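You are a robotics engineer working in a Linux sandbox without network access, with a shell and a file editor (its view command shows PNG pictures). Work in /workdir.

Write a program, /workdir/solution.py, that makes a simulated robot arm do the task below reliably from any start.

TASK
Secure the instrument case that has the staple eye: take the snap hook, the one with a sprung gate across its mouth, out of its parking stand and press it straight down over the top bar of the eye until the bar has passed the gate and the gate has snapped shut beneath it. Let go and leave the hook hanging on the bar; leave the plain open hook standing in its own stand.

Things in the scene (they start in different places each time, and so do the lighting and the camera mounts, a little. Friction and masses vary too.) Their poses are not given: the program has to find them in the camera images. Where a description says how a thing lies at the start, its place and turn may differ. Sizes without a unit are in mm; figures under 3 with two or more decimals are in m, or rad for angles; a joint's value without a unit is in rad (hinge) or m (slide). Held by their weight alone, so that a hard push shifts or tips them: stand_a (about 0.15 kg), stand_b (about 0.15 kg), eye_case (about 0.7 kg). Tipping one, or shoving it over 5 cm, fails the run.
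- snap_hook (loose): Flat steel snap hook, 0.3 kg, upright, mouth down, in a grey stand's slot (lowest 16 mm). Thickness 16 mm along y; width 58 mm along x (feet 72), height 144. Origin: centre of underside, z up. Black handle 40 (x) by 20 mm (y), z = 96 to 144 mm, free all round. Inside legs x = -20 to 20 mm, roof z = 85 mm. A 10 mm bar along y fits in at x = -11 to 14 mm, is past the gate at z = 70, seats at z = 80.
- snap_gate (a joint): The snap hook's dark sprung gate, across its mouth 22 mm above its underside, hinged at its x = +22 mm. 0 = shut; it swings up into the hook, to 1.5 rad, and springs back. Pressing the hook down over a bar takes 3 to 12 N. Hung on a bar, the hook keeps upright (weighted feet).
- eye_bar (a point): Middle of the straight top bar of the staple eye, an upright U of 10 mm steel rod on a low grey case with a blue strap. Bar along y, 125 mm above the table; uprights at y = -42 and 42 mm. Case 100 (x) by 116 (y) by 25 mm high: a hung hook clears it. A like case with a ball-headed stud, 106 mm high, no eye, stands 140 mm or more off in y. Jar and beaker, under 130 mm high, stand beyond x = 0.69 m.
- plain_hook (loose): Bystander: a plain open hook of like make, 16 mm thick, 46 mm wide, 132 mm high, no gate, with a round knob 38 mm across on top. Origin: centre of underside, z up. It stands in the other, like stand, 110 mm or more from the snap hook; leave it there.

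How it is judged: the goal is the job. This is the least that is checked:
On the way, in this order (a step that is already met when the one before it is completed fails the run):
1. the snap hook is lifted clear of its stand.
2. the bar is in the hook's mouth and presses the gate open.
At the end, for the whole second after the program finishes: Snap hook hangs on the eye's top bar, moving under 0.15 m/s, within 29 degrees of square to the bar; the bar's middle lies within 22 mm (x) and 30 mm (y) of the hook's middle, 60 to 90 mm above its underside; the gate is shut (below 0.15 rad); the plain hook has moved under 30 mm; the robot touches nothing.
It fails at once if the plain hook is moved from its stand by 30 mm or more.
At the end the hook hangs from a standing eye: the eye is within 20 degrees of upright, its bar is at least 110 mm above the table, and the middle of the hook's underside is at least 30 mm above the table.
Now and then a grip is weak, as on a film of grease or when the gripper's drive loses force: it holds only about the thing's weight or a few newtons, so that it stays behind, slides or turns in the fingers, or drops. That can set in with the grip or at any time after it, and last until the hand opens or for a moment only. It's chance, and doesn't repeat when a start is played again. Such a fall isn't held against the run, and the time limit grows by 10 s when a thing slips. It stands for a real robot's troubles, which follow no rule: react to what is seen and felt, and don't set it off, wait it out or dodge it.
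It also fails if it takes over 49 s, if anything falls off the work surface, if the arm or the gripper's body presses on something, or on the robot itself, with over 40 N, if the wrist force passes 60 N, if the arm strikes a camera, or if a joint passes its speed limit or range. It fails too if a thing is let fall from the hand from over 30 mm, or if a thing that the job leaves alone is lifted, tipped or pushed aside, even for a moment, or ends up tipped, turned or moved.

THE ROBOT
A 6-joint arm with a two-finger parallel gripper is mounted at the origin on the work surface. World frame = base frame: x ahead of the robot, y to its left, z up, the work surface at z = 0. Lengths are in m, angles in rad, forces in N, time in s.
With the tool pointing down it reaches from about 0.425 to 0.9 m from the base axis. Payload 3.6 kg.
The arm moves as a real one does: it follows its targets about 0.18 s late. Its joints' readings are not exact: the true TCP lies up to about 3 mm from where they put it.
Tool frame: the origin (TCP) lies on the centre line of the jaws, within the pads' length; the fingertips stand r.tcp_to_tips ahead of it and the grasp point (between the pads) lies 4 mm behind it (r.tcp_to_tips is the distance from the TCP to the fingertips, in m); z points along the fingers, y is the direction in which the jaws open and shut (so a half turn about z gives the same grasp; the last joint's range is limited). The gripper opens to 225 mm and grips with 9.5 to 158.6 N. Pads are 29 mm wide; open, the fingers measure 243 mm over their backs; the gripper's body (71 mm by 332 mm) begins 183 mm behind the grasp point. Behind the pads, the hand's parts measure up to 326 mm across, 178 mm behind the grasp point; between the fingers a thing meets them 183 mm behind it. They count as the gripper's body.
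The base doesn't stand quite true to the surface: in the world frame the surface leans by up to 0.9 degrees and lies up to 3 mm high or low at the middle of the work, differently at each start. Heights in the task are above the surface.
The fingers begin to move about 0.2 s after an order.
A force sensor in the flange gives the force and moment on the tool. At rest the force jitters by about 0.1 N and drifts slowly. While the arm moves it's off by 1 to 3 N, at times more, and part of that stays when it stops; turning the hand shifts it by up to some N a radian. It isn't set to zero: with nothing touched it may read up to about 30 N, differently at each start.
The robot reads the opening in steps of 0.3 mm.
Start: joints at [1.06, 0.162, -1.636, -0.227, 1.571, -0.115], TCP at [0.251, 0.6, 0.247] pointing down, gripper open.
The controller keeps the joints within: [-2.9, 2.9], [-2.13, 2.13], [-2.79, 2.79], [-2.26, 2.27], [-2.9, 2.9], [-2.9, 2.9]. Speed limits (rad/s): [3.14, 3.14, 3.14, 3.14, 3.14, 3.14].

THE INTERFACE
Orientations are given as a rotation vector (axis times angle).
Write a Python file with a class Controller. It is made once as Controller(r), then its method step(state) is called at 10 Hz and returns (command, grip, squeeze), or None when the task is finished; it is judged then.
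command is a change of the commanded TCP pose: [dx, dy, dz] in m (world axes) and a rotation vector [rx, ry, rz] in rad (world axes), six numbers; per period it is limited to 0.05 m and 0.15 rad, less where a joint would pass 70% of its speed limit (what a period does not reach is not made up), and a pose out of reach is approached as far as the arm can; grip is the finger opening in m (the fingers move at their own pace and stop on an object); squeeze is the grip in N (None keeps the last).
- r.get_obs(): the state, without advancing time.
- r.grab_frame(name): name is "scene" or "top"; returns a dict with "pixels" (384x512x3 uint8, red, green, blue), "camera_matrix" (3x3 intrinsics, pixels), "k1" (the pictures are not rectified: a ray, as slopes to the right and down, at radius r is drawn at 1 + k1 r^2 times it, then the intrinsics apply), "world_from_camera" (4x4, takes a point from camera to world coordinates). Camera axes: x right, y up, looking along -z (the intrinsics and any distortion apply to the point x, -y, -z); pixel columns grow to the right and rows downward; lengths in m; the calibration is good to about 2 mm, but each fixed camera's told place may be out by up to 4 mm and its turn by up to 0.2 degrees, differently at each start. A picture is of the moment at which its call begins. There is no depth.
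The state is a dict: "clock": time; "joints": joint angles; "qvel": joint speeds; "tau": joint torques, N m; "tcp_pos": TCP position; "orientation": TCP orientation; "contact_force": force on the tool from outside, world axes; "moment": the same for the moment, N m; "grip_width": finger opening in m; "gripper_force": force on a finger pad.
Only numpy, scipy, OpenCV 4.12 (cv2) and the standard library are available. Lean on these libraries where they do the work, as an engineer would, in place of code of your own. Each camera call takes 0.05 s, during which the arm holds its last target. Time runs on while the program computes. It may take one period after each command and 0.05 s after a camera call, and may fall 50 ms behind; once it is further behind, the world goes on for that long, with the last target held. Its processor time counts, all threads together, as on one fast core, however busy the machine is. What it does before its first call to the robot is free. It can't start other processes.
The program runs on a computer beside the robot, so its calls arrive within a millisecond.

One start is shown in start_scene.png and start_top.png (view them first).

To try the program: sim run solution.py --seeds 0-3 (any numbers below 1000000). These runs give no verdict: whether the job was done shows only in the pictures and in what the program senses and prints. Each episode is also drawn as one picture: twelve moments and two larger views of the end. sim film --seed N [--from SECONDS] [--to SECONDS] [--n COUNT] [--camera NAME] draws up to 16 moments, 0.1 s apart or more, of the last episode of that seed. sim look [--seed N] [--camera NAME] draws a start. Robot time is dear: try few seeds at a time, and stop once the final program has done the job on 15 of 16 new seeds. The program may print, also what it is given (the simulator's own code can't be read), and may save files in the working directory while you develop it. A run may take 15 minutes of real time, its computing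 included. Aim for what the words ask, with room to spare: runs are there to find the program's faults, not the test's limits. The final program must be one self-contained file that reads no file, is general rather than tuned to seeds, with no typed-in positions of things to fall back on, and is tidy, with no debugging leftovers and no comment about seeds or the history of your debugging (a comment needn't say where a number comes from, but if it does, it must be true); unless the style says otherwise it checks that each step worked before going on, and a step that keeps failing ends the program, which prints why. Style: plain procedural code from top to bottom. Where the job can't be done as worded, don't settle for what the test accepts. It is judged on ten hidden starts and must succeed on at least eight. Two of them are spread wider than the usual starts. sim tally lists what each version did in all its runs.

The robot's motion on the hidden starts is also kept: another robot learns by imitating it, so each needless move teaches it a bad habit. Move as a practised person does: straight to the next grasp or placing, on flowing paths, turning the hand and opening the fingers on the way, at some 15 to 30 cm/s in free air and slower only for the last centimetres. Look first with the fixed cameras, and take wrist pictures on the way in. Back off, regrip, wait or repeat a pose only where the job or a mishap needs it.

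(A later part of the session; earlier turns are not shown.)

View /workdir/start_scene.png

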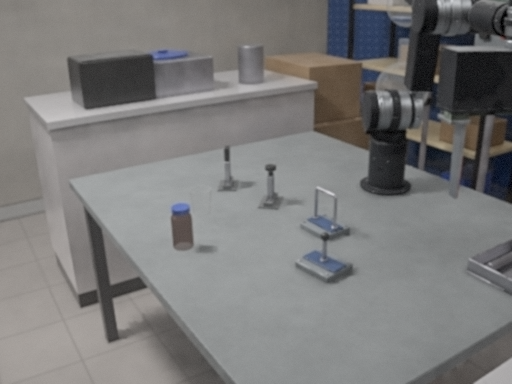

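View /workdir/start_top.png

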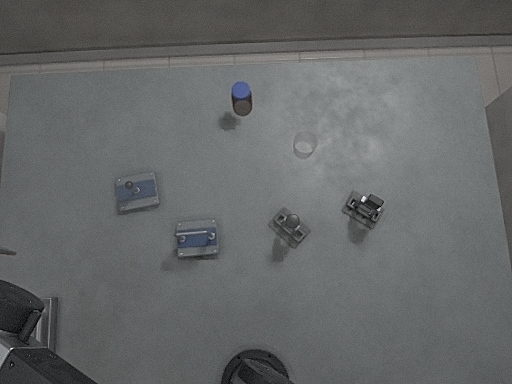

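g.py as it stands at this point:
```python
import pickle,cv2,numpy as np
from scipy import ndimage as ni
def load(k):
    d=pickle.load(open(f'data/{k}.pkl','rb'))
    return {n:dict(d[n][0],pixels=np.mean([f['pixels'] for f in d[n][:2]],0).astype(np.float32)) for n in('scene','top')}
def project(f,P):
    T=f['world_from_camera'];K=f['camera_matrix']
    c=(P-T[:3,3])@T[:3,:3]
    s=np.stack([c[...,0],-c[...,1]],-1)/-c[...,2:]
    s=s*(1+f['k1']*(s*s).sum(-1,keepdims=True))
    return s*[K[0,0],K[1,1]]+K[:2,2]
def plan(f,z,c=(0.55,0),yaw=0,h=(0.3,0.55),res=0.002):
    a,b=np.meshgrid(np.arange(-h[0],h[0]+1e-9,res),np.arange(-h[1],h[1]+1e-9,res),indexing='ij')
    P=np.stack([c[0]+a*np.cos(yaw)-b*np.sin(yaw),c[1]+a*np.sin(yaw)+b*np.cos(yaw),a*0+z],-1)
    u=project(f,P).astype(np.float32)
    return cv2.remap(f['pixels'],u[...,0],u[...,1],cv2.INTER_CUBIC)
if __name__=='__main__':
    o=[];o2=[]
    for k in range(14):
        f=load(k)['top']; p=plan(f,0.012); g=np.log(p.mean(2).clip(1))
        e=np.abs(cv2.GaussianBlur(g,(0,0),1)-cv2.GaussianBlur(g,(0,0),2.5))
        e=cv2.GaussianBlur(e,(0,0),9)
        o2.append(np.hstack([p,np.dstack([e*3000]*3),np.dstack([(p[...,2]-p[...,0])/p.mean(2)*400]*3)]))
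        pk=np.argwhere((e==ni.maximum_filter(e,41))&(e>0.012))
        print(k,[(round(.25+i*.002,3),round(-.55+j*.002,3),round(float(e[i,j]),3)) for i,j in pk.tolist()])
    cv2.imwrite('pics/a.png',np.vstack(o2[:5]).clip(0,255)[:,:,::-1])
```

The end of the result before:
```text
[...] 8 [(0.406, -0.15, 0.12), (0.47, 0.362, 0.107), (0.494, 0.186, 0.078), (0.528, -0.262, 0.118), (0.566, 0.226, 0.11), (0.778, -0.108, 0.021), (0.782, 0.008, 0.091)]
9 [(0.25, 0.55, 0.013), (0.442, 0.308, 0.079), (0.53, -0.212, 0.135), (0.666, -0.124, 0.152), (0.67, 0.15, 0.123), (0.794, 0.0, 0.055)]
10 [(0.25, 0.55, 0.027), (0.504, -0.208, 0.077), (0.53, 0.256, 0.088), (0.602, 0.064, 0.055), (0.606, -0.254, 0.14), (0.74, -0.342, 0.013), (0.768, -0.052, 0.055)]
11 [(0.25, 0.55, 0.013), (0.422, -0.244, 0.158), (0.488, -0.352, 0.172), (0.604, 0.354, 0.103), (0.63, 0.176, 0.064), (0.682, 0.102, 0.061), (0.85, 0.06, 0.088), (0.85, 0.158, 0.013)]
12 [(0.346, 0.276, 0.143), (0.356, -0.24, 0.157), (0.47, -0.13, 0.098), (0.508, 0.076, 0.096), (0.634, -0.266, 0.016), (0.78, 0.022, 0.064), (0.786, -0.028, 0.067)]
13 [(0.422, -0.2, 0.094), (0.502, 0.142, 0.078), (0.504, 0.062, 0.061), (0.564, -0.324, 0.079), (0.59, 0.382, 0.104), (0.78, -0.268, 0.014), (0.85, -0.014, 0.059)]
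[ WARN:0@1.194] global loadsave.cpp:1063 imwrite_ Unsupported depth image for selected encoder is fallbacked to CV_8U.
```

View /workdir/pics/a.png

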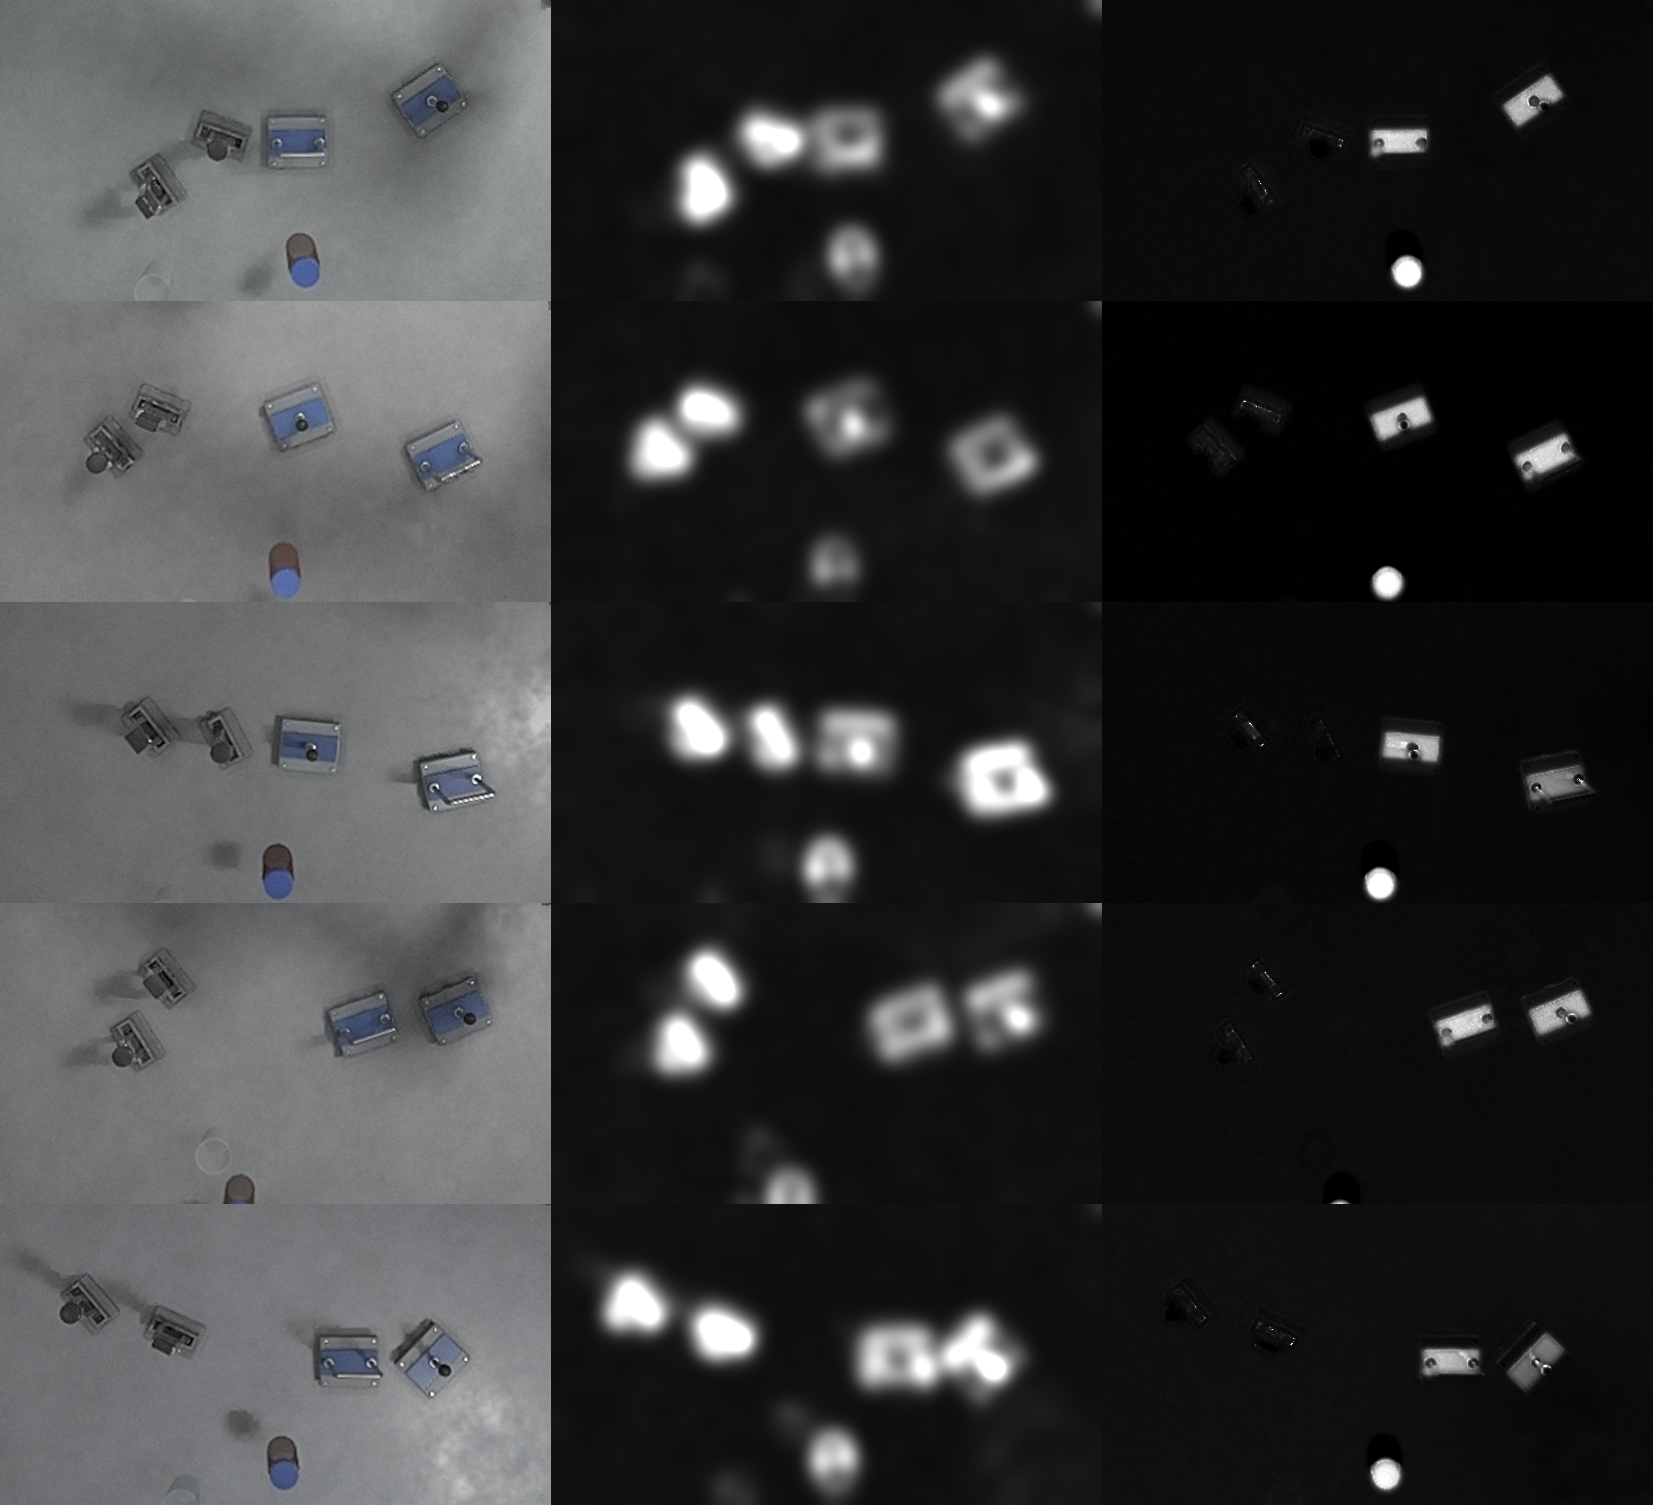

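```bash
cd /workdir; cat > t.py <<'E'
from g import *
from scipy.optimize import minimize
S=[];C=[]
for k in range(14):
    F=load(k);f=F['top']; p=plan(f,0.012); g=np.log(p.mean(2).clip(1))
    e=np.abs(cv2.GaussianBlur(g,(0,0),1)-cv2.GaussianBlur(g,(0,0),2.5))
    e=cv2.GaussianBlur(e,(0,0),9)
    for i,j in np.argwhere((e==ni.maximum_filter(e,41))&(e>0.06)):
        x,y=.25+i*.002,-.55+j*.002
        if y<-.05 and x<.7: S.append([f,np.array([x,y,0.]),F])
    p=plan(f,0.025);b=(p[...,2]-p[...,0])/p.mean(2); m=(b-np.median(b)>0.2).astype(np.uint8)
    for c in cv2.findContours(m,0,1)[0]:
        (j,i),(w,h),a=cv2.minAreaRect(c)
        if max(w,h)>45:
            bx=cv2.boxPoints(((j,i),(w,h),a)); d=bx[1]-bx[0]; d2=bx[2]-bx[1]
            d=d if np.hypot(*d)<np.hypot(*d2) else d2
            C.append([f,np.array([.25+i*.002,-.55+j*.002,np.arctan(d[0]/d[1])]),F]); print(k,round(w*2),round(h*2),C[-1][1].round(3))
def crop(f,q,z,res=.001,h=.07): 
    g=np.log(plan(f,z,q[:2],q[2],(h,h),res).mean(2).clip(5)); return g-cv2.GaussianBlur(g,(0,0),.012/res)
for s in S:
    g=crop(s[0],s[1],.02,h=.05); gx=cv2.Sobel(g,-1,0,1);gy=cv2.Sobel(g,-1,1,0)
    s[1][2]=np.angle(((gx+1j*gy)**2).sum())/2+np.pi/2
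for it in range(3):
    T=np.mean([crop(s[0],s[1],.02,.002,.06) for s in S],0); T=(T+T[::-1]+T[:,::-1]+T[::-1,::-1])/4
    for s in S:
        s[1]=minimize(lambda d:-(crop(s[0],s[1]+d*[.005,.005,.1],.02,.002,.06)*T).sum(),np.zeros(3),method='Nelder-Mead',options=dict(initial_simplex=np.vstack([np.zeros(3),np.eye(3)]),xatol=.02,fatol=.01)).x*[.005,.005,.1]+s[1]
o=[np.mean([crop(s[0],s[1],z,.00025) for s in S],0) for z in(.004,.02)]+[np.mean([crop(s[0],s[1],.025,.00025) for s in C],0)]
o=(np.hstack(o)*250+128).clip(0,255).astype(np.uint8)
for t in range(3):
  for i in range(0,561,40): o[i,t*561:t*561+8]=255;o[:8,t*561+i]=255
row=[]
for s in S[:28]:
    u=project(s[2]['scene'],np.array([*s[1][:2],.07])).round().astype(int); row.append(cv2.resize(s[2]['scene']['pixels'][u[1]-32:u[1]+32,u[0]-20:u[0]+20].mean(2),None,fx=6,fy=6,interpolation=cv2.INTER_CUBIC))
r=np.vstack([np.hstack(row[i:i+7]) for i in(0,7,14)])*1.5
cv2.imwrite('pics/a.png',np.vstack([o[:,:1680],r.clip(0,255).astype(np.uint8)]))
pickle.dump([s[1] for s in S],open('S.pkl','wb'))
print(np.round([s[1] for s in S],3))
E
python3 t.py
```

View /workdir/pics/a.png

```text
0 50 110 [0.531 0.043 0.   ]
0 54 112 [0.448 0.307 0.588]
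1 56 114 [0.558 0.331 0.446]
1 56 115 [0.482 0.047 0.359]
2 50 111 [0.606 0.354 0.223]
2 110 51 [ 0.536  0.066 -0.091]
3 51 113 [0.489 0.175 0.359]
3 55 113 [0.465 0.36  0.405]
4 50 110 [0.561 0.145 0.   ]
4 54 99 [0.561 0.315 0.785]
5 52 109 [0.625 0.236 0.412]
5 52 112 [0.577 0.04  0.477]
6 49 108 [0.545 0.184 0.381]
6 51 110 [0.475 0.007 0.516]
7 56 116 [0.577 0.398 0.165]
7 55 114 [0.519 0.059 0.644]
8 52 110 [0.544 0.184 0.124]
8 52 112 [0.46 0.34 0.  ]
9 55 109 [0.628 0.152 0.54 ]
9 51 113 [0.43  0.288 0.028]
10 53 112 [0.578 0.056 0.269]
10 49 111 [0.51  0.209 0.21 ]
11 51 108 [0.66  0.139 0.395]
11 49 109 [0.58  0.33  0.061]
12 113 54 [ 0.488  0.072 -0.05 ]
12 54 111 [0.349 0.233 0.611]
13 49 96 [0.581 0.361 0.695]
13 41 105 [0.492 0.1   0.149]
[[ 0.531 -0.08   1.227]
 [ 0.63  -0.229  0.591]
 [ 0.464 -0.242  1.171]
 [ 0.551 -0.318  0.734]
 [ 0.497 -0.114  0.501]
 [ 0.525 -0.233  0.659]
 [ 0.401 -0.219  0.679]
 [ 0.516 -0.285  0.574]
 [ 0.45  -0.373  0.702]
 [ 0.519 -0.177  1.108]
 [ 0.492 -0.131  2.95 ]
 [ 0.577 -0.376  0.608]
 [ 0.596 -0.378  0.69 ]
 [ 0.6   -0.153  1.037]
 [ 0.47  -0.145  3.093]
 [ 0.541 -0.303  1.276]
 [ 0.403 -0.156  0.803]
 [ 0.538 -0.259  1.259]
 [ 0.529 -0.214  0.961]
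 [ 0.668 -0.123  2.796]
 [ 0.5   -0.208  0.744]
 [ 0.606 -0.256  0.97 ]
 [ 0.418 -0.244  2.102]
 [ 0.485 -0.355  0.496]
 [ 0.374 -0.224  1.579]
 [ 0.47  -0.13   3.047]
 [ 0.41  -0.189  1.045]
 [ 0.564 -0.323  0.522]]
```

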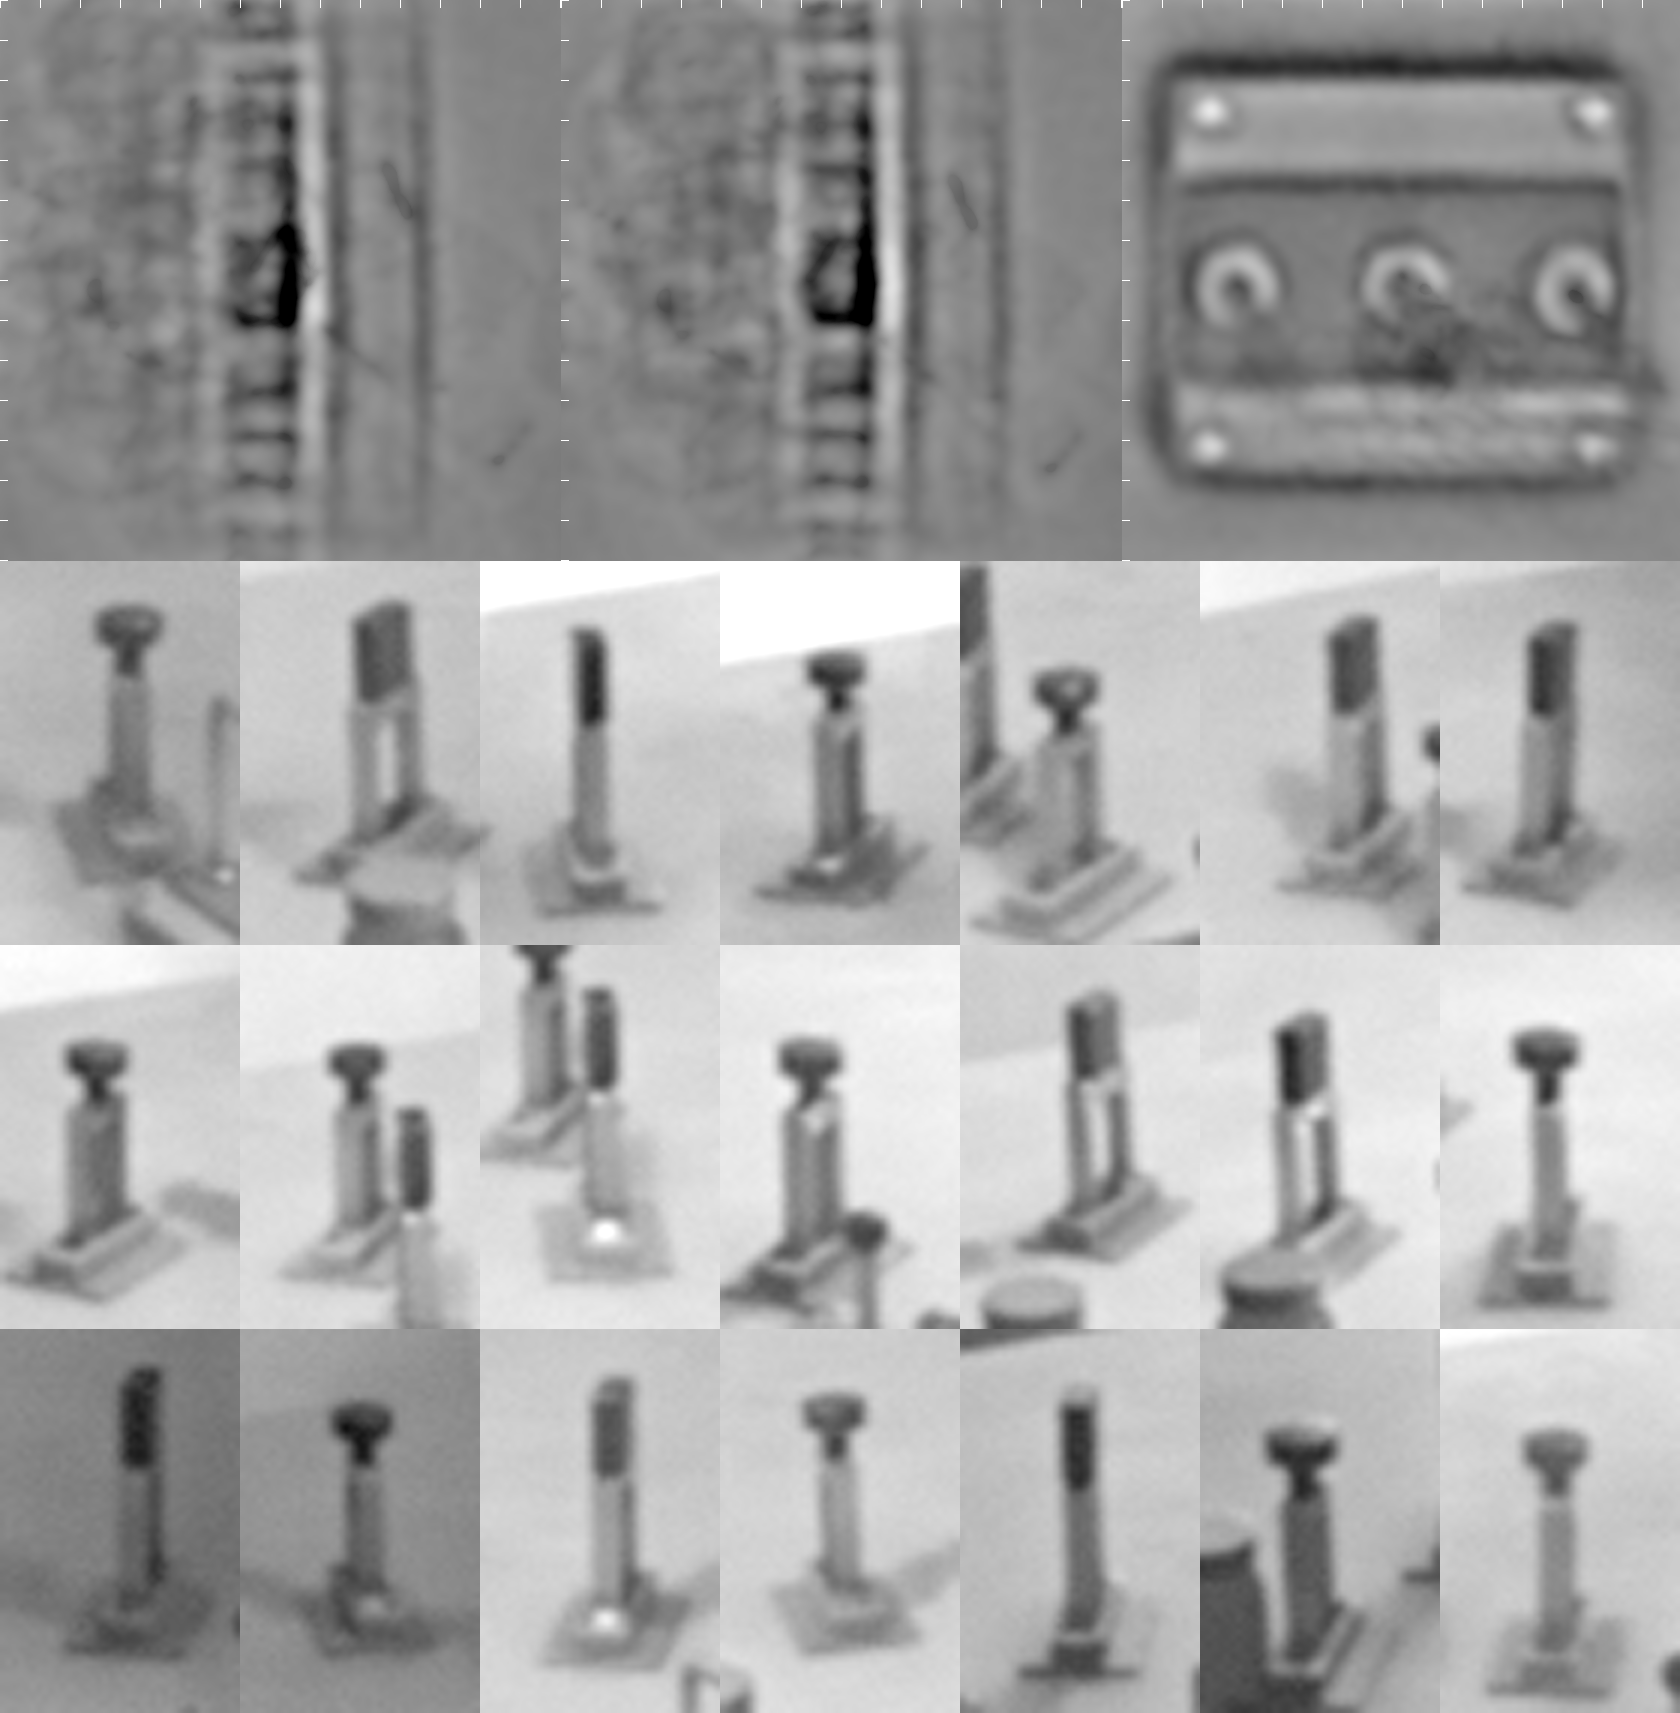

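```bash
cd /workdir; cat > vis.py <<'E'
import cv2
import numpy as np
from scipy import ndimage
from scipy.spatial.transform import Rotation

# ---------------------------------------------------------------- shapes
DARK, EITHER, BLUE = 0, 1, 2      # how a part stands out from what is behind it


def prism(outline, z0, z1, look, weight=1.0):
    """Edges of an upright convex prism (outline anticlockwise, mm). Each row: start, end,
    normals of the faces to its left and right, look, weight."""
    ring = np.array(outline, float)
    side = np.roll(ring, -1, 0) - ring
    normals = [(dy, -dx, 0) for dx, dy in side]
    rows = []
    for i, a in enumerate(ring):
        b = ring[(i + 1) % len(ring)]
        rows.append([*a, z1, *b, z1, 0, 0, 1, *normals[i], look, weight])
        rows.append([*a, z0, *b, z0, *normals[i], 0, 0, -1, look, weight])
        rows.append([*a, z0, *a, z1, *normals[i - 1], *normals[i], look, weight])
    rows = np.array(rows)
    rows[:, :6] /= 1000
    return rows


def box(x0, x1, y0, y1, z0, z1, look, weight=1.0):
    return prism([(x0, y0), (x1, y0), (x1, y1), (x0, y1)], z0, z1, look, weight)


def disc(radius, z0, z1, look, weight=1.0):
    turn = np.arange(10) * np.pi / 5
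    return prism(1.02 * radius * np.c_[np.cos(turn), np.sin(turn)], z0, z1, look, weight)


def raised(shape, height):
    shape = shape.copy()
    shape[:, [2, 5]] += height
    return shape

def stand(a=49,b=32,c=47,d=16,e=41,f=9.5,h=4):
    return np.vstack([box(-a, a, -b, b, 0, h, EITHER, 0.5),
                   box(-c, c, -d, d, h, h+16, EITHER, 0.5),
                   box(-e, e, -f, f, h+15, h+16, DARK, 0.5)])
STAND_FLOOR = 0.004
STAND = stand()
SNAP_HOOK = np.vstack([box(-20, 20, -10, 10, 96, 144, DARK, 2),
                       box(-29, -20, -8, 8, 16, 96, EITHER, 0.3),
                       box(20, 29, -8, 8, 16, 96, EITHER, 0.3)])
PLAIN_HOOK = np.vstack([disc(19, 118, 132, DARK, 2),
                        box(-6, 6, -6, 6, 96, 118, DARK, 1),
                        box(-23, 23, -8, 8, 16, 96, EITHER, 0.3)])
SNAP_IN_STAND = np.vstack([STAND, raised(SNAP_HOOK, STAND_FLOOR)])
PLAIN_IN_STAND = np.vstack([STAND, raised(PLAIN_HOOK, STAND_FLOOR)])
CASE = np.vstack([box(-50, 50, -58, 58, 24, 25, EITHER, 0.5), box(-25, 25, -56, 56, 25, 26, BLUE)])
EYE = np.vstack([box(-4, 4, -42, 42, 121, 129, EITHER),
                 box(-4, 4, -46, -38, 30, 121, EITHER), box(-4, 4, 38, 46, 30, 121, EITHER)])
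STUD = np.vstack([disc(11, 87, 103, DARK, 2), box(-4, 4, -4, 4, 30, 85, EITHER)])
EYE_CASE = np.vstack([CASE, EYE])
STUD_CASE = np.vstack([CASE, STUD])

# ---------------------------------------------------------------- pictures
def prepare(frames):
    """Average frames of one camera into a view: log brightness, blueness and their gradients."""
    rgb = np.mean([f["pixels"] for f in frames], 0, dtype=np.float32) + 8
    grey = rgb.mean(2)
    planes = np.dstack([np.log(grey), (rgb[..., 2] - rgb[..., 0]) / grey])
    smooth = cv2.GaussianBlur(planes, (0, 0), 0.6)
    slopes = np.dstack([cv2.Sobel(smooth, -1, 1, 0, scale=1 / 8), cv2.Sobel(smooth, -1, 0, 1, scale=1 / 8)])
    return dict(frames[0], planes=planes, slopes=slopes)


def project(view, points):
    pose, matrix = view["world_from_camera"], view["camera_matrix"]
    local = (points - pose[:3, 3]) @ pose[:3, :3]
    ray = local[..., :2] * [1, -1] / -local[..., 2:]
    ray *= 1 + view["k1"] * (ray[..., :1] ** 2 + ray[..., 1:] ** 2)
    return (ray * matrix.diagonal()[:2] + matrix[:2, 2]).astype(np.float32)


def yawed(yaws):
    return Rotation.from_rotvec(np.multiply.outer(yaws, [0, 0, 1])).as_matrix()


def match(view, shape, places, turns):
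    """How well the shape's outlines lie on the picture's edges, for each place and rotation matrix."""
    camera = np.einsum("ni,nij->nj", view["world_from_camera"][:3, 3] - places, turns)
    facing = [camera @ n.T > (shape[:, :3] * n).sum(1) for n in (shape[:, 6:9], shape[:, 9:12])]
    outline = facing[0].astype(np.float32) - facing[1]
    used = outline.any(0)
    shape, outline = shape[used], outline[:, used]
    a, b = (project(view, p @ turns.transpose(0, 2, 1) + places[:, None]) for p in (shape[:, :3], shape[:, 3:6]))
    along = b - a
    length = np.hypot(along[..., 0], along[..., 1]) + 1e-6
    look = shape[:, 12]
    total = 0
    shares = (0.1, 0.3, 0.5, 0.7, 0.9)
    for share in shares:
        g = cv2.remap(view["slopes"], a + share * along, None, cv2.INTER_LINEAR)
        gx, gy = np.where(look == BLUE, -g[..., 1], g[..., 0]), np.where(look == BLUE, -g[..., 3], g[..., 2])
        outward = outline * (gy * along[..., 0] - gx * along[..., 1]) / length
        total += outward / (np.abs(outward) + 0.1)
    total = np.where(look == EITHER, np.abs(total), total) / len(shares)
    return (total * length) @ shape[:, 13]


def lattice(*axes):
    return np.stack(np.meshgrid(*axes, indexing="ij"), -1).reshape(-1, len(axes))


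def climb(score, candidates, steps):
    """Best of the candidates, refined on ever finer lattices. Returns it and its score."""
    offsets = lattice(*[(-s, 0, s) for s in steps])
    for scale in (1, 1, 0.5, 0.5, 0.25, 0.12):
        candidates = candidates[np.argmax(score(candidates))] + scale * offsets
    scores = score(candidates)
    return candidates[np.argmax(scores)], scores.max()


def fit_from_above(top, shape, guess, reach, yaws):
    """Place on the table and yaw of a standing shape near the guess, and the score."""
    def score(poses):
        return match(top, shape, poses * [1, 1, 0], yawed(poses[:, 2]))
    shifts = np.arange(-reach, reach + 1e-6, 0.003)
    pose, best = climb(score, lattice(guess[0] + shifts, guess[1] + shifts, yaws), (0.002, 0.002, 0.06))
    return pose * [1, 1, 0], pose[2], best


def fit_from_side(scene, shape, place, turn, reach=0.012):
    """Shift, across the line of sight and upward, that lays the shape on the picture, and the score."""
    across = np.cross(place - scene["world_from_camera"][:3, 3], [0, 0, 1])
    axes = np.array([across / np.linalg.norm(across), [0, 0, 1]])
    def score(shifts):
        return match(scene, shape, place + shifts @ axes, np.broadcast_to(turn, (len(shifts), 3, 3)))
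    shifts = np.arange(-reach, reach + 1e-6, 0.002)
    shift, best = climb(score, lattice(shifts, shifts), (0.001, 0.001))
    return shift @ axes, best


PLAN_STEP = 0.002
PLAN_X, PLAN_Y = np.arange(0.15, 0.9, PLAN_STEP), np.arange(-0.65, 0.65, PLAN_STEP)

def plan_view(top, height):
    points = lattice(PLAN_X, PLAN_Y, [height]).reshape(len(PLAN_X), len(PLAN_Y), 3)
    return cv2.remap(top["planes"], project(top, points), None, cv2.INTER_LINEAR, borderMode=cv2.BORDER_REPLICATE)

def blur(image, metres):
    return cv2.GaussianBlur(image, (0, 0), metres / PLAN_STEP)

def peaks(image, apart, count):
    size = 2 * int(apart / PLAN_STEP) + 1
    found = np.argwhere((image == ndimage.maximum_filter(image, size)) & (image > 0))
    found = sorted(found, key=lambda p: -image[tuple(p)])[:count]
    return [np.array([PLAN_X[i], PLAN_Y[j]]) for i, j in found]

def straps(plan):
    blue = blur(plan[..., 1], 0.002)
    mask = cv2.morphologyEx(np.uint8(blue > np.median(blue) + 0.12), cv2.MORPH_CLOSE, np.ones((5, 5)))
    found = []
    for contour in cv2.findContours(mask, cv2.RETR_EXTERNAL, cv2.CHAIN_APPROX_SIMPLE)[0]:
        (j, i), (w, h), degrees = cv2.minAreaRect(contour)
        if 0.085 < max(w, h) * PLAN_STEP < 0.14 and 0.03 < min(w, h) * PLAN_STEP < 0.08:
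            yaw = -np.radians(degrees) + (0 if w > h else np.pi / 2)
            found.append(((PLAN_X[0] + i * PLAN_STEP, PLAN_Y[0] + j * PLAN_STEP), yaw))
    return found, mask

def examine(top, scene, shape, guess, reach, yaws):
    place, yaw, above = fit_from_above(top, shape, guess, reach, yaws)
    shift, side = fit_from_side(scene, shape, place, yawed(yaw))
    return place, yaw, shift, above, side
E
cat > tv.py <<'E'
from vis import *
import pickle,time,sys
np.set_printoptions(precision=1,suppress=True,linewidth=200)
def tile(view,shape,place,turn,c=(0,0,.06),h=30,z=4):
    u=project(view,place+c).round().astype(int)-h
    im=cv2.resize(cv2.getRectSubPix(view['pixels'],(2*h,2*h),(u[0]+h-.5,u[1]+h-.5)),None,fx=z,fy=z,interpolation=cv2.INTER_CUBIC)
    im=np.clip(im*(140/np.median(im)),0,255).astype(np.uint8)
    cam=(view['world_from_camera'][:3,3]-place)@turn
    for e in shape:
        if ((cam-e[:3])@e[6:9]>0)!=((cam-e[:3])@e[9:12]>0):
            a,b=((project(view,np.array([e[:3],e[3:6]])@turn.T+place)-u+.5)*z-.5).round().astype(int)
            cv2.line(im,tuple(a.tolist()),tuple(b.tolist()),(255,255,0),1)
    return im
if __name__=='__main__':
  rows=[];H=[]
  for k in range(14):
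    d=pickle.load(open(f'data/{k}.pkl','rb'));t=time.process_time()
    top,scene=prepare(d['top'][:2]),prepare(d['scene'][:2])
    plan=plan_view(top,.025); cs,mask=straps(plan)
    res=[]
    for g,yaw in cs:
        res.append([examine(top,scene,s,g,.006,yaw+np.arange(-2,3)*.06) for s in(EYE_CASE,STUD_CASE)])
    print(k,'cases',[[(round(r[3]),round(r[4])) for r in q] for q in res])
    eye=max(res,key=lambda q:sum(q[0][3:])-sum(q[1][3:]))[0]
    g=plan[...,0]; e=blur(np.abs(blur(g,.002)-blur(g,.005)),.018)
    pts=lattice(PLAN_X,PLAN_Y).reshape(*g.shape,2); rad=np.linalg.norm(pts,axis=2)
    e[(rad<.36)|(rad>.8)|(cv2.distanceTransform(1-mask,cv2.DIST_L2,3)*PLAN_STEP<.055)]=0
    res=[]
    for g in peaks(e,.04,3):
        res.append([examine(top,scene,s,g,.018,np.arange(0,np.pi,.15)) for s in(SNAP_IN_STAND,PLAIN_IN_STAND)])
        print('    ',g*1000,[(round(r[3]),round(r[4]),r[0]*1000,round(r[1],2)) for r in res[-1]])
    q=sorted(res,key=lambda q:-max(sum(q[0][3:]),sum(q[1][3:])))[:2]
    q.sort(key=lambda q:sum(q[1][3:])-sum(q[0][3:])); hook=q[0][0];pl=q[1][1]
    print('   shifts',eye[2]*1000,hook[2]*1000,pl[2]*1000,round(time.process_time()-t,2))
    H.append((top,scene,hook,pl,eye))
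    rows.append(np.hstack([tile(v,s,r[0]+w*r[2],yawed(r[1])) for s,r in((EYE_CASE,eye),(SNAP_IN_STAND,hook),(PLAIN_IN_STAND,pl)) for v,w in((top,0),(scene,1))]))
  cv2.imwrite('pics/a.png',np.vstack(rows[:7])[:,:,::-1]);cv2.imwrite('pics/b.png',np.vstack(rows[7:])[:,:,::-1])
  pickle.dump(H,open('H.pkl','wb'))
E
python3 tv.py
```

View /workdir/pics/a.png

```text
0 cases [[(121, 83), (78, 39)], [(93, 68), (126, 120)]]
     [150. 630.] [(90, 38, array([151.7, 611.5,   0. ]), np.float64(0.94)), (89, 37, array([170.2, 614. ,  -0. ]), np.float64(-0.02))]
     [ 624. -232.] [(119, 97, array([ 620.8, -239. ,    0. ]), np.float64(0.59)), (94, 69, array([ 622.5, -238. ,    0. ]), np.float64(0.57))]
     [528. -80.] [(69, 43, array([526.7, -71.5,   0. ]), np.float64(2.84)), (65, 66, array([523.7, -68.2,   0. ]), np.float64(2.75))]
   shifts [-5.   3.1  5.5] [-9.2  4.2  4.6] [ 8.6 -5.  15.4] 1.68
1 cases [[(139, 181), (86, 72)], [(100, 70), (122, 114)]]
     [220. 586.] [(77, 31, array([230.7, 587.5,  -0. ]), np.float64(-0.07)), (57, 28, array([216., 582.,   0.]), np.float64(0.08))]
     [ 458. -248.] [(97, 94, array([ 470.2, -233.7,    0. ]), np.float64(1.18)), (92, 62, array([ 467. , -232.3,    0. ]), np.float64(1.18))]
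     [ 552. -322.] [(77, 68, array([ 546. , -322.3,    0. ]), np.float64(0.74)), (99, 88, array([ 543.2, -325.3,    0. ]), np.float64(0.73))]
   shifts [ 5.1 -4.2 -9.8] [ 4.5 -2.5 -3.3] [ 6.1 -2.9 -5.2] 1.66
2 cases [[(150, 133), (79, 62)], [(108, 64), (127, 92)]]
     [150. 582.] [(103, 35, array([152.5, 566.2,   0. ]), np.float64(0.0)), (97, 30, array([135.2, 566. ,   0. ]), np.float64(0.01))]
     [ 514. -238.] [(116, 91, array([ 503. , -253.8,    0. ]), np.float64(0.69)), (90, 65, array([ 501.7, -253.3,    0. ]), np.float64(0.68))]
     [ 492. -116.] [(66, 60, array([ 497.5, -100.8,    0. ]), np.float64(0.56)), (62, 52, array([ 494., -109.,    0.]), np.float64(2.1))]
   shifts [-4.6  3.6 -3.6] [ -8.4   4.5 -10.4] [  6.7 -11.3   8.1] 1.94
3 cases [[(127, 150), (81, 63)], [(103, 84), (133, 115)]]
     [150. 600.] [(114, 31, array([129.8, 583.3,   0. ]), np.float64(0.01)), (101, 21, array([161.2, 598.7,   0. ]), np.float64(2.72))]
     [240. 600.] [(79, 13, array([251.5, 600. ,   0. ]), np.float64(2.99)), (74, 34, array([233. , 618.5,   0. ]), np.float64(1.15))]
     [ 398. -218.] [(83, 58, array([ 391.2, -220.5,    0. ]), np.float64(1.95)), (69, 74, array([ 395.3, -210.3,    0. ]), np.float64(0.68))]
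   shifts [ 1.2 -0.9 -1.9] [ 5.1 -9.   6.1] [13.  -8.1  1.9] 1.95
4 cases [[(137, 124), (80, 56)], [(88, 75), (126, 122)]]
     [194. 584.] [(96, 28, array([200. , 571.5,   0. ]), np.float64(0.14)), (88, 26, array([202.5, 565.7,   0. ]), np.float64(2.87))]
     [ 512. -184.] [(80, 77, array([ 492.7, -192.8,    0. ]), np.float64(1.13)), (84, 38, array([ 503.2, -204. ,    0. ]), np.float64(1.13))]
     [ 434. -382.] [(102, 59, array([ 446.7, -376.3,    0. ]), np.float64(0.69)), (115, 71, array([ 449. , -374.2,    0. ]), np.float64(0.71))]
   shifts [-0.1  0.1 -4.9] [13.2 -7.4 -1.4] [ 1.4 -0.8 -4.9] 1.97
5 cases [[(128, 152), (85, 67)], [(102, 75), (118, 99)]]
     [150. 588.] [(98, 45, array([156.8, 575.2,   0. ]), np.float64(0.09)), (99, 39, array([168.3, 576. ,  -0. ]), np.float64(-0.02))]
     [ 550. -396.] [(121, 95, array([ 556.5, -393.3,    0. ]), np.float64(0.64)), (98, 76, array([ 556.3, -392.3,    0. ]), np.float64(0.63))]
     [ 492. -130.] [(61, 41, array([ 483.7, -130.2,    0. ]), np.float64(2.39)), (58, 41, array([ 479.5, -133.3,    0. ]), np.float64(0.47))]
   shifts [ 0.4 -0.3 -3. ] [ 1.5 -0.7  4.9] [-7.7 12.5  4.1] 1.89
6 cases [[(125, 101), (75, 57)], [(81, 50), (102, 92)]]
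     [150. 590.] [(90, 40, array([162.5, 576. ,   0. ]), np.float64(3.06)), (98, 47, array([134.2, 572.2,  -0. ]), np.float64(-0.07))]
     [ 622. -358.] [(120, 99, array([ 607.2, -372.8,    0. ]), np.float64(0.69)), (95, 80, array([ 606.5, -370.5,    0. ]), np.float64(0.69))]
     [ 600. -156.] [(71, 80, array([ 613.3, -137.2,    0. ]), np.float64(1.0)), (92, 92, array([ 609., -143.,    0.]), np.float64(1.03))]
   shifts [ 5.4 -3.8 -5.2] [ 3.1 -1.3  0.4] [ 2.8 -1.4 -1.4] 1.85
7 cases [[(155, 113), (83, 78)], [(111, 74), (128, 110)]]
     [230. 574.] [(95, 22, array([248. , 570.3,   0. ]), np.float64(1.0)), (70, 17, array([247. , 557.7,   0. ]), np.float64(1.16))]
     [150. 590.] [(99, 22, array([162.7, 587. ,   0. ]), np.float64(2.7)), (92, 32, array([164., 585.,   0.]), np.float64(0.01))]
     [ 466. -152.] [(83, 55, array([ 451.3, -158.7,    0. ]), np.float64(2.49)), (75, 57, array([ 444. , -161.8,    0. ]), np.float64(0.91))]
   shifts [-2.7  2.2 -9. ] [ 6.9 -4.1  0.4] [-2.4  4.  10.5] 1.76
8 cases [[(161, 123), (86, 59)], [(109, 76), (144, 115)]]
     [150. 648.] [(61, 22, array([163.5, 627.2,   0. ]), np.float64(2.92)), (54, 23, array([163.5, 629.7,   0. ]), np.float64(3.02))]
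     [206. 612.] [(76, 25, array([196. , 606.2,  -0. ]), np.float64(-0.02)), (74, 41, array([214.5, 597.5,   0. ]), np.float64(1.6))]
     [ 526. -260.] [(71, 57, array([ 508.5, -277. ,    0. ]), np.float64(1.28)), (66, 51, array([ 522.5, -239.7,    0. ]), np.float64(2.27))]
   shifts [-3.6  2.5  0.4] [ 13.7  -7.  -11.4] [ 3.1 -5.1  1.5] 1.82
9 cases [[(132, 149), (79, 41)], [(89, 54), (120, 103)]]
     [230. 598.] [(65, 29, array([242.2, 593.2,   0. ]), np.float64(1.04)), (63, 28, array([241.7, 593. ,   0. ]), np.float64(1.04))]
     [ 662. -122.] [(60, 47, array([ 681.5, -105. ,    0. ]), np.float64(0.2)), (51, 28, array([ 642.5, -123.8,    0. ]), np.float64(0.1))]
     [ 548. -180.] [(74, 52, array([ 529.2, -202. ,    0. ]), np.float64(3.08)), (84, 69, array([ 536.5, -203.5,    0. ]), np.float64(0.96))]
   shifts [ 0.9 -0.6 -5.6] [ 2.3 -1.1 -4.4] [ 0.9 -0.5 -1.8] 1.92
10 cases [[(83, 67), (97, 100)], [(107, 143), (70, 57)]]
     [234. 630.] [(64, 46, array([214.5, 623.5,   0. ]), np.float64(1.0)), (56, 41, array([214. , 619.7,   0. ]), np.float64(0.94))]
     [ 604. -250.] [(119, 79, array([ 602. , -266.7,    0. ]), np.float64(0.98)), (95, 52, array([ 601.5, -266.5,    0. ]), np.float64(0.99))]
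     [150. 582.] [(101, 30, array([149.3, 584.2,   0. ]), np.float64(0.03)), (105, 36, array([133.3, 584.2,   0. ]), np.float64(0.02))]
   shifts [ 2.7 -2.  -4.4] [-1.8  0.8 -2.6] [-6.7 11.6 -7.4] 2.0
11 cases [[(113, 145), (78, 54)], [(92, 77), (118, 124)]]
     [150. 572.] [(88, 23, array([158. , 559.8,   0. ]), np.float64(2.73)), (81, 22, array([156.3, 557.3,   0. ]), np.float64(2.68))]
     [ 486. -348.] [(85, 67, array([ 504. , -341.8,    0. ]), np.float64(0.17)), (76, 75, array([ 503., -328.,    0.]), np.float64(0.14))]
     [ 422. -242.] [(108, 95, array([ 443., -221.,    0.]), np.float64(0.69)), (72, 64, array([ 440.5, -221.5,    0. ]), np.float64(1.01))]
   shifts [-4.5  2.5 -6.4] [-0.1  0.1  2.9] [ 8.4 -4.2  1.1] 2.01
12 cases [[(104, 72), (127, 105)], [(133, 122), (78, 51)]]
     [150. 578.] [(104, 42, array([146.5, 569. ,   0. ]), np.float64(3.08)), (108, 38, array([144. , 568.7,   0. ]), np.float64(0.04))]
     [ 362. -236.] [(84, 102, array([ 376.7, -219. ,    0. ]), np.float64(0.4)), (85, 85, array([ 374.7, -221.5,    0. ]), np.float64(0.39))]
     [260. 648.] [(77, 36, array([268.8, 625.3,   0. ]), np.float64(1.26)), (62, 49, array([250. , 636.5,   0. ]), np.float64(1.26))]
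   shifts [  2.1  -1.8 -10.4] [11.7 -7.1  3.6] [ 4.3 -6.8  6. ] 1.83
13 cases [[(90, 81), (118, 128)], [(100, 118), (65, 55)]]
     [234. 648.] [(60, 42, array([221.7, 630. ,   0. ]), np.float64(1.08)), (68, 33, array([224.8, 629.7,   0. ]), np.float64(1.29))]
     [ 420. -200.] [(76, 85, array([ 402.2, -195.8,    0. ]), np.float64(0.78)), (76, 62, array([ 407. , -202.7,    0. ]), np.float64(0.83))]
     [ 562. -322.] [(75, 66, array([ 552.2, -330.7,    0. ]), np.float64(0.5)), (101, 88, array([ 552.2, -330.2,    0. ]), np.float64(0.51))]
   shifts [-1.3  0.9 -2.9] [ 6.6 -4.2  3.6] [-2.2  1.1 -0.8] 1.82
```

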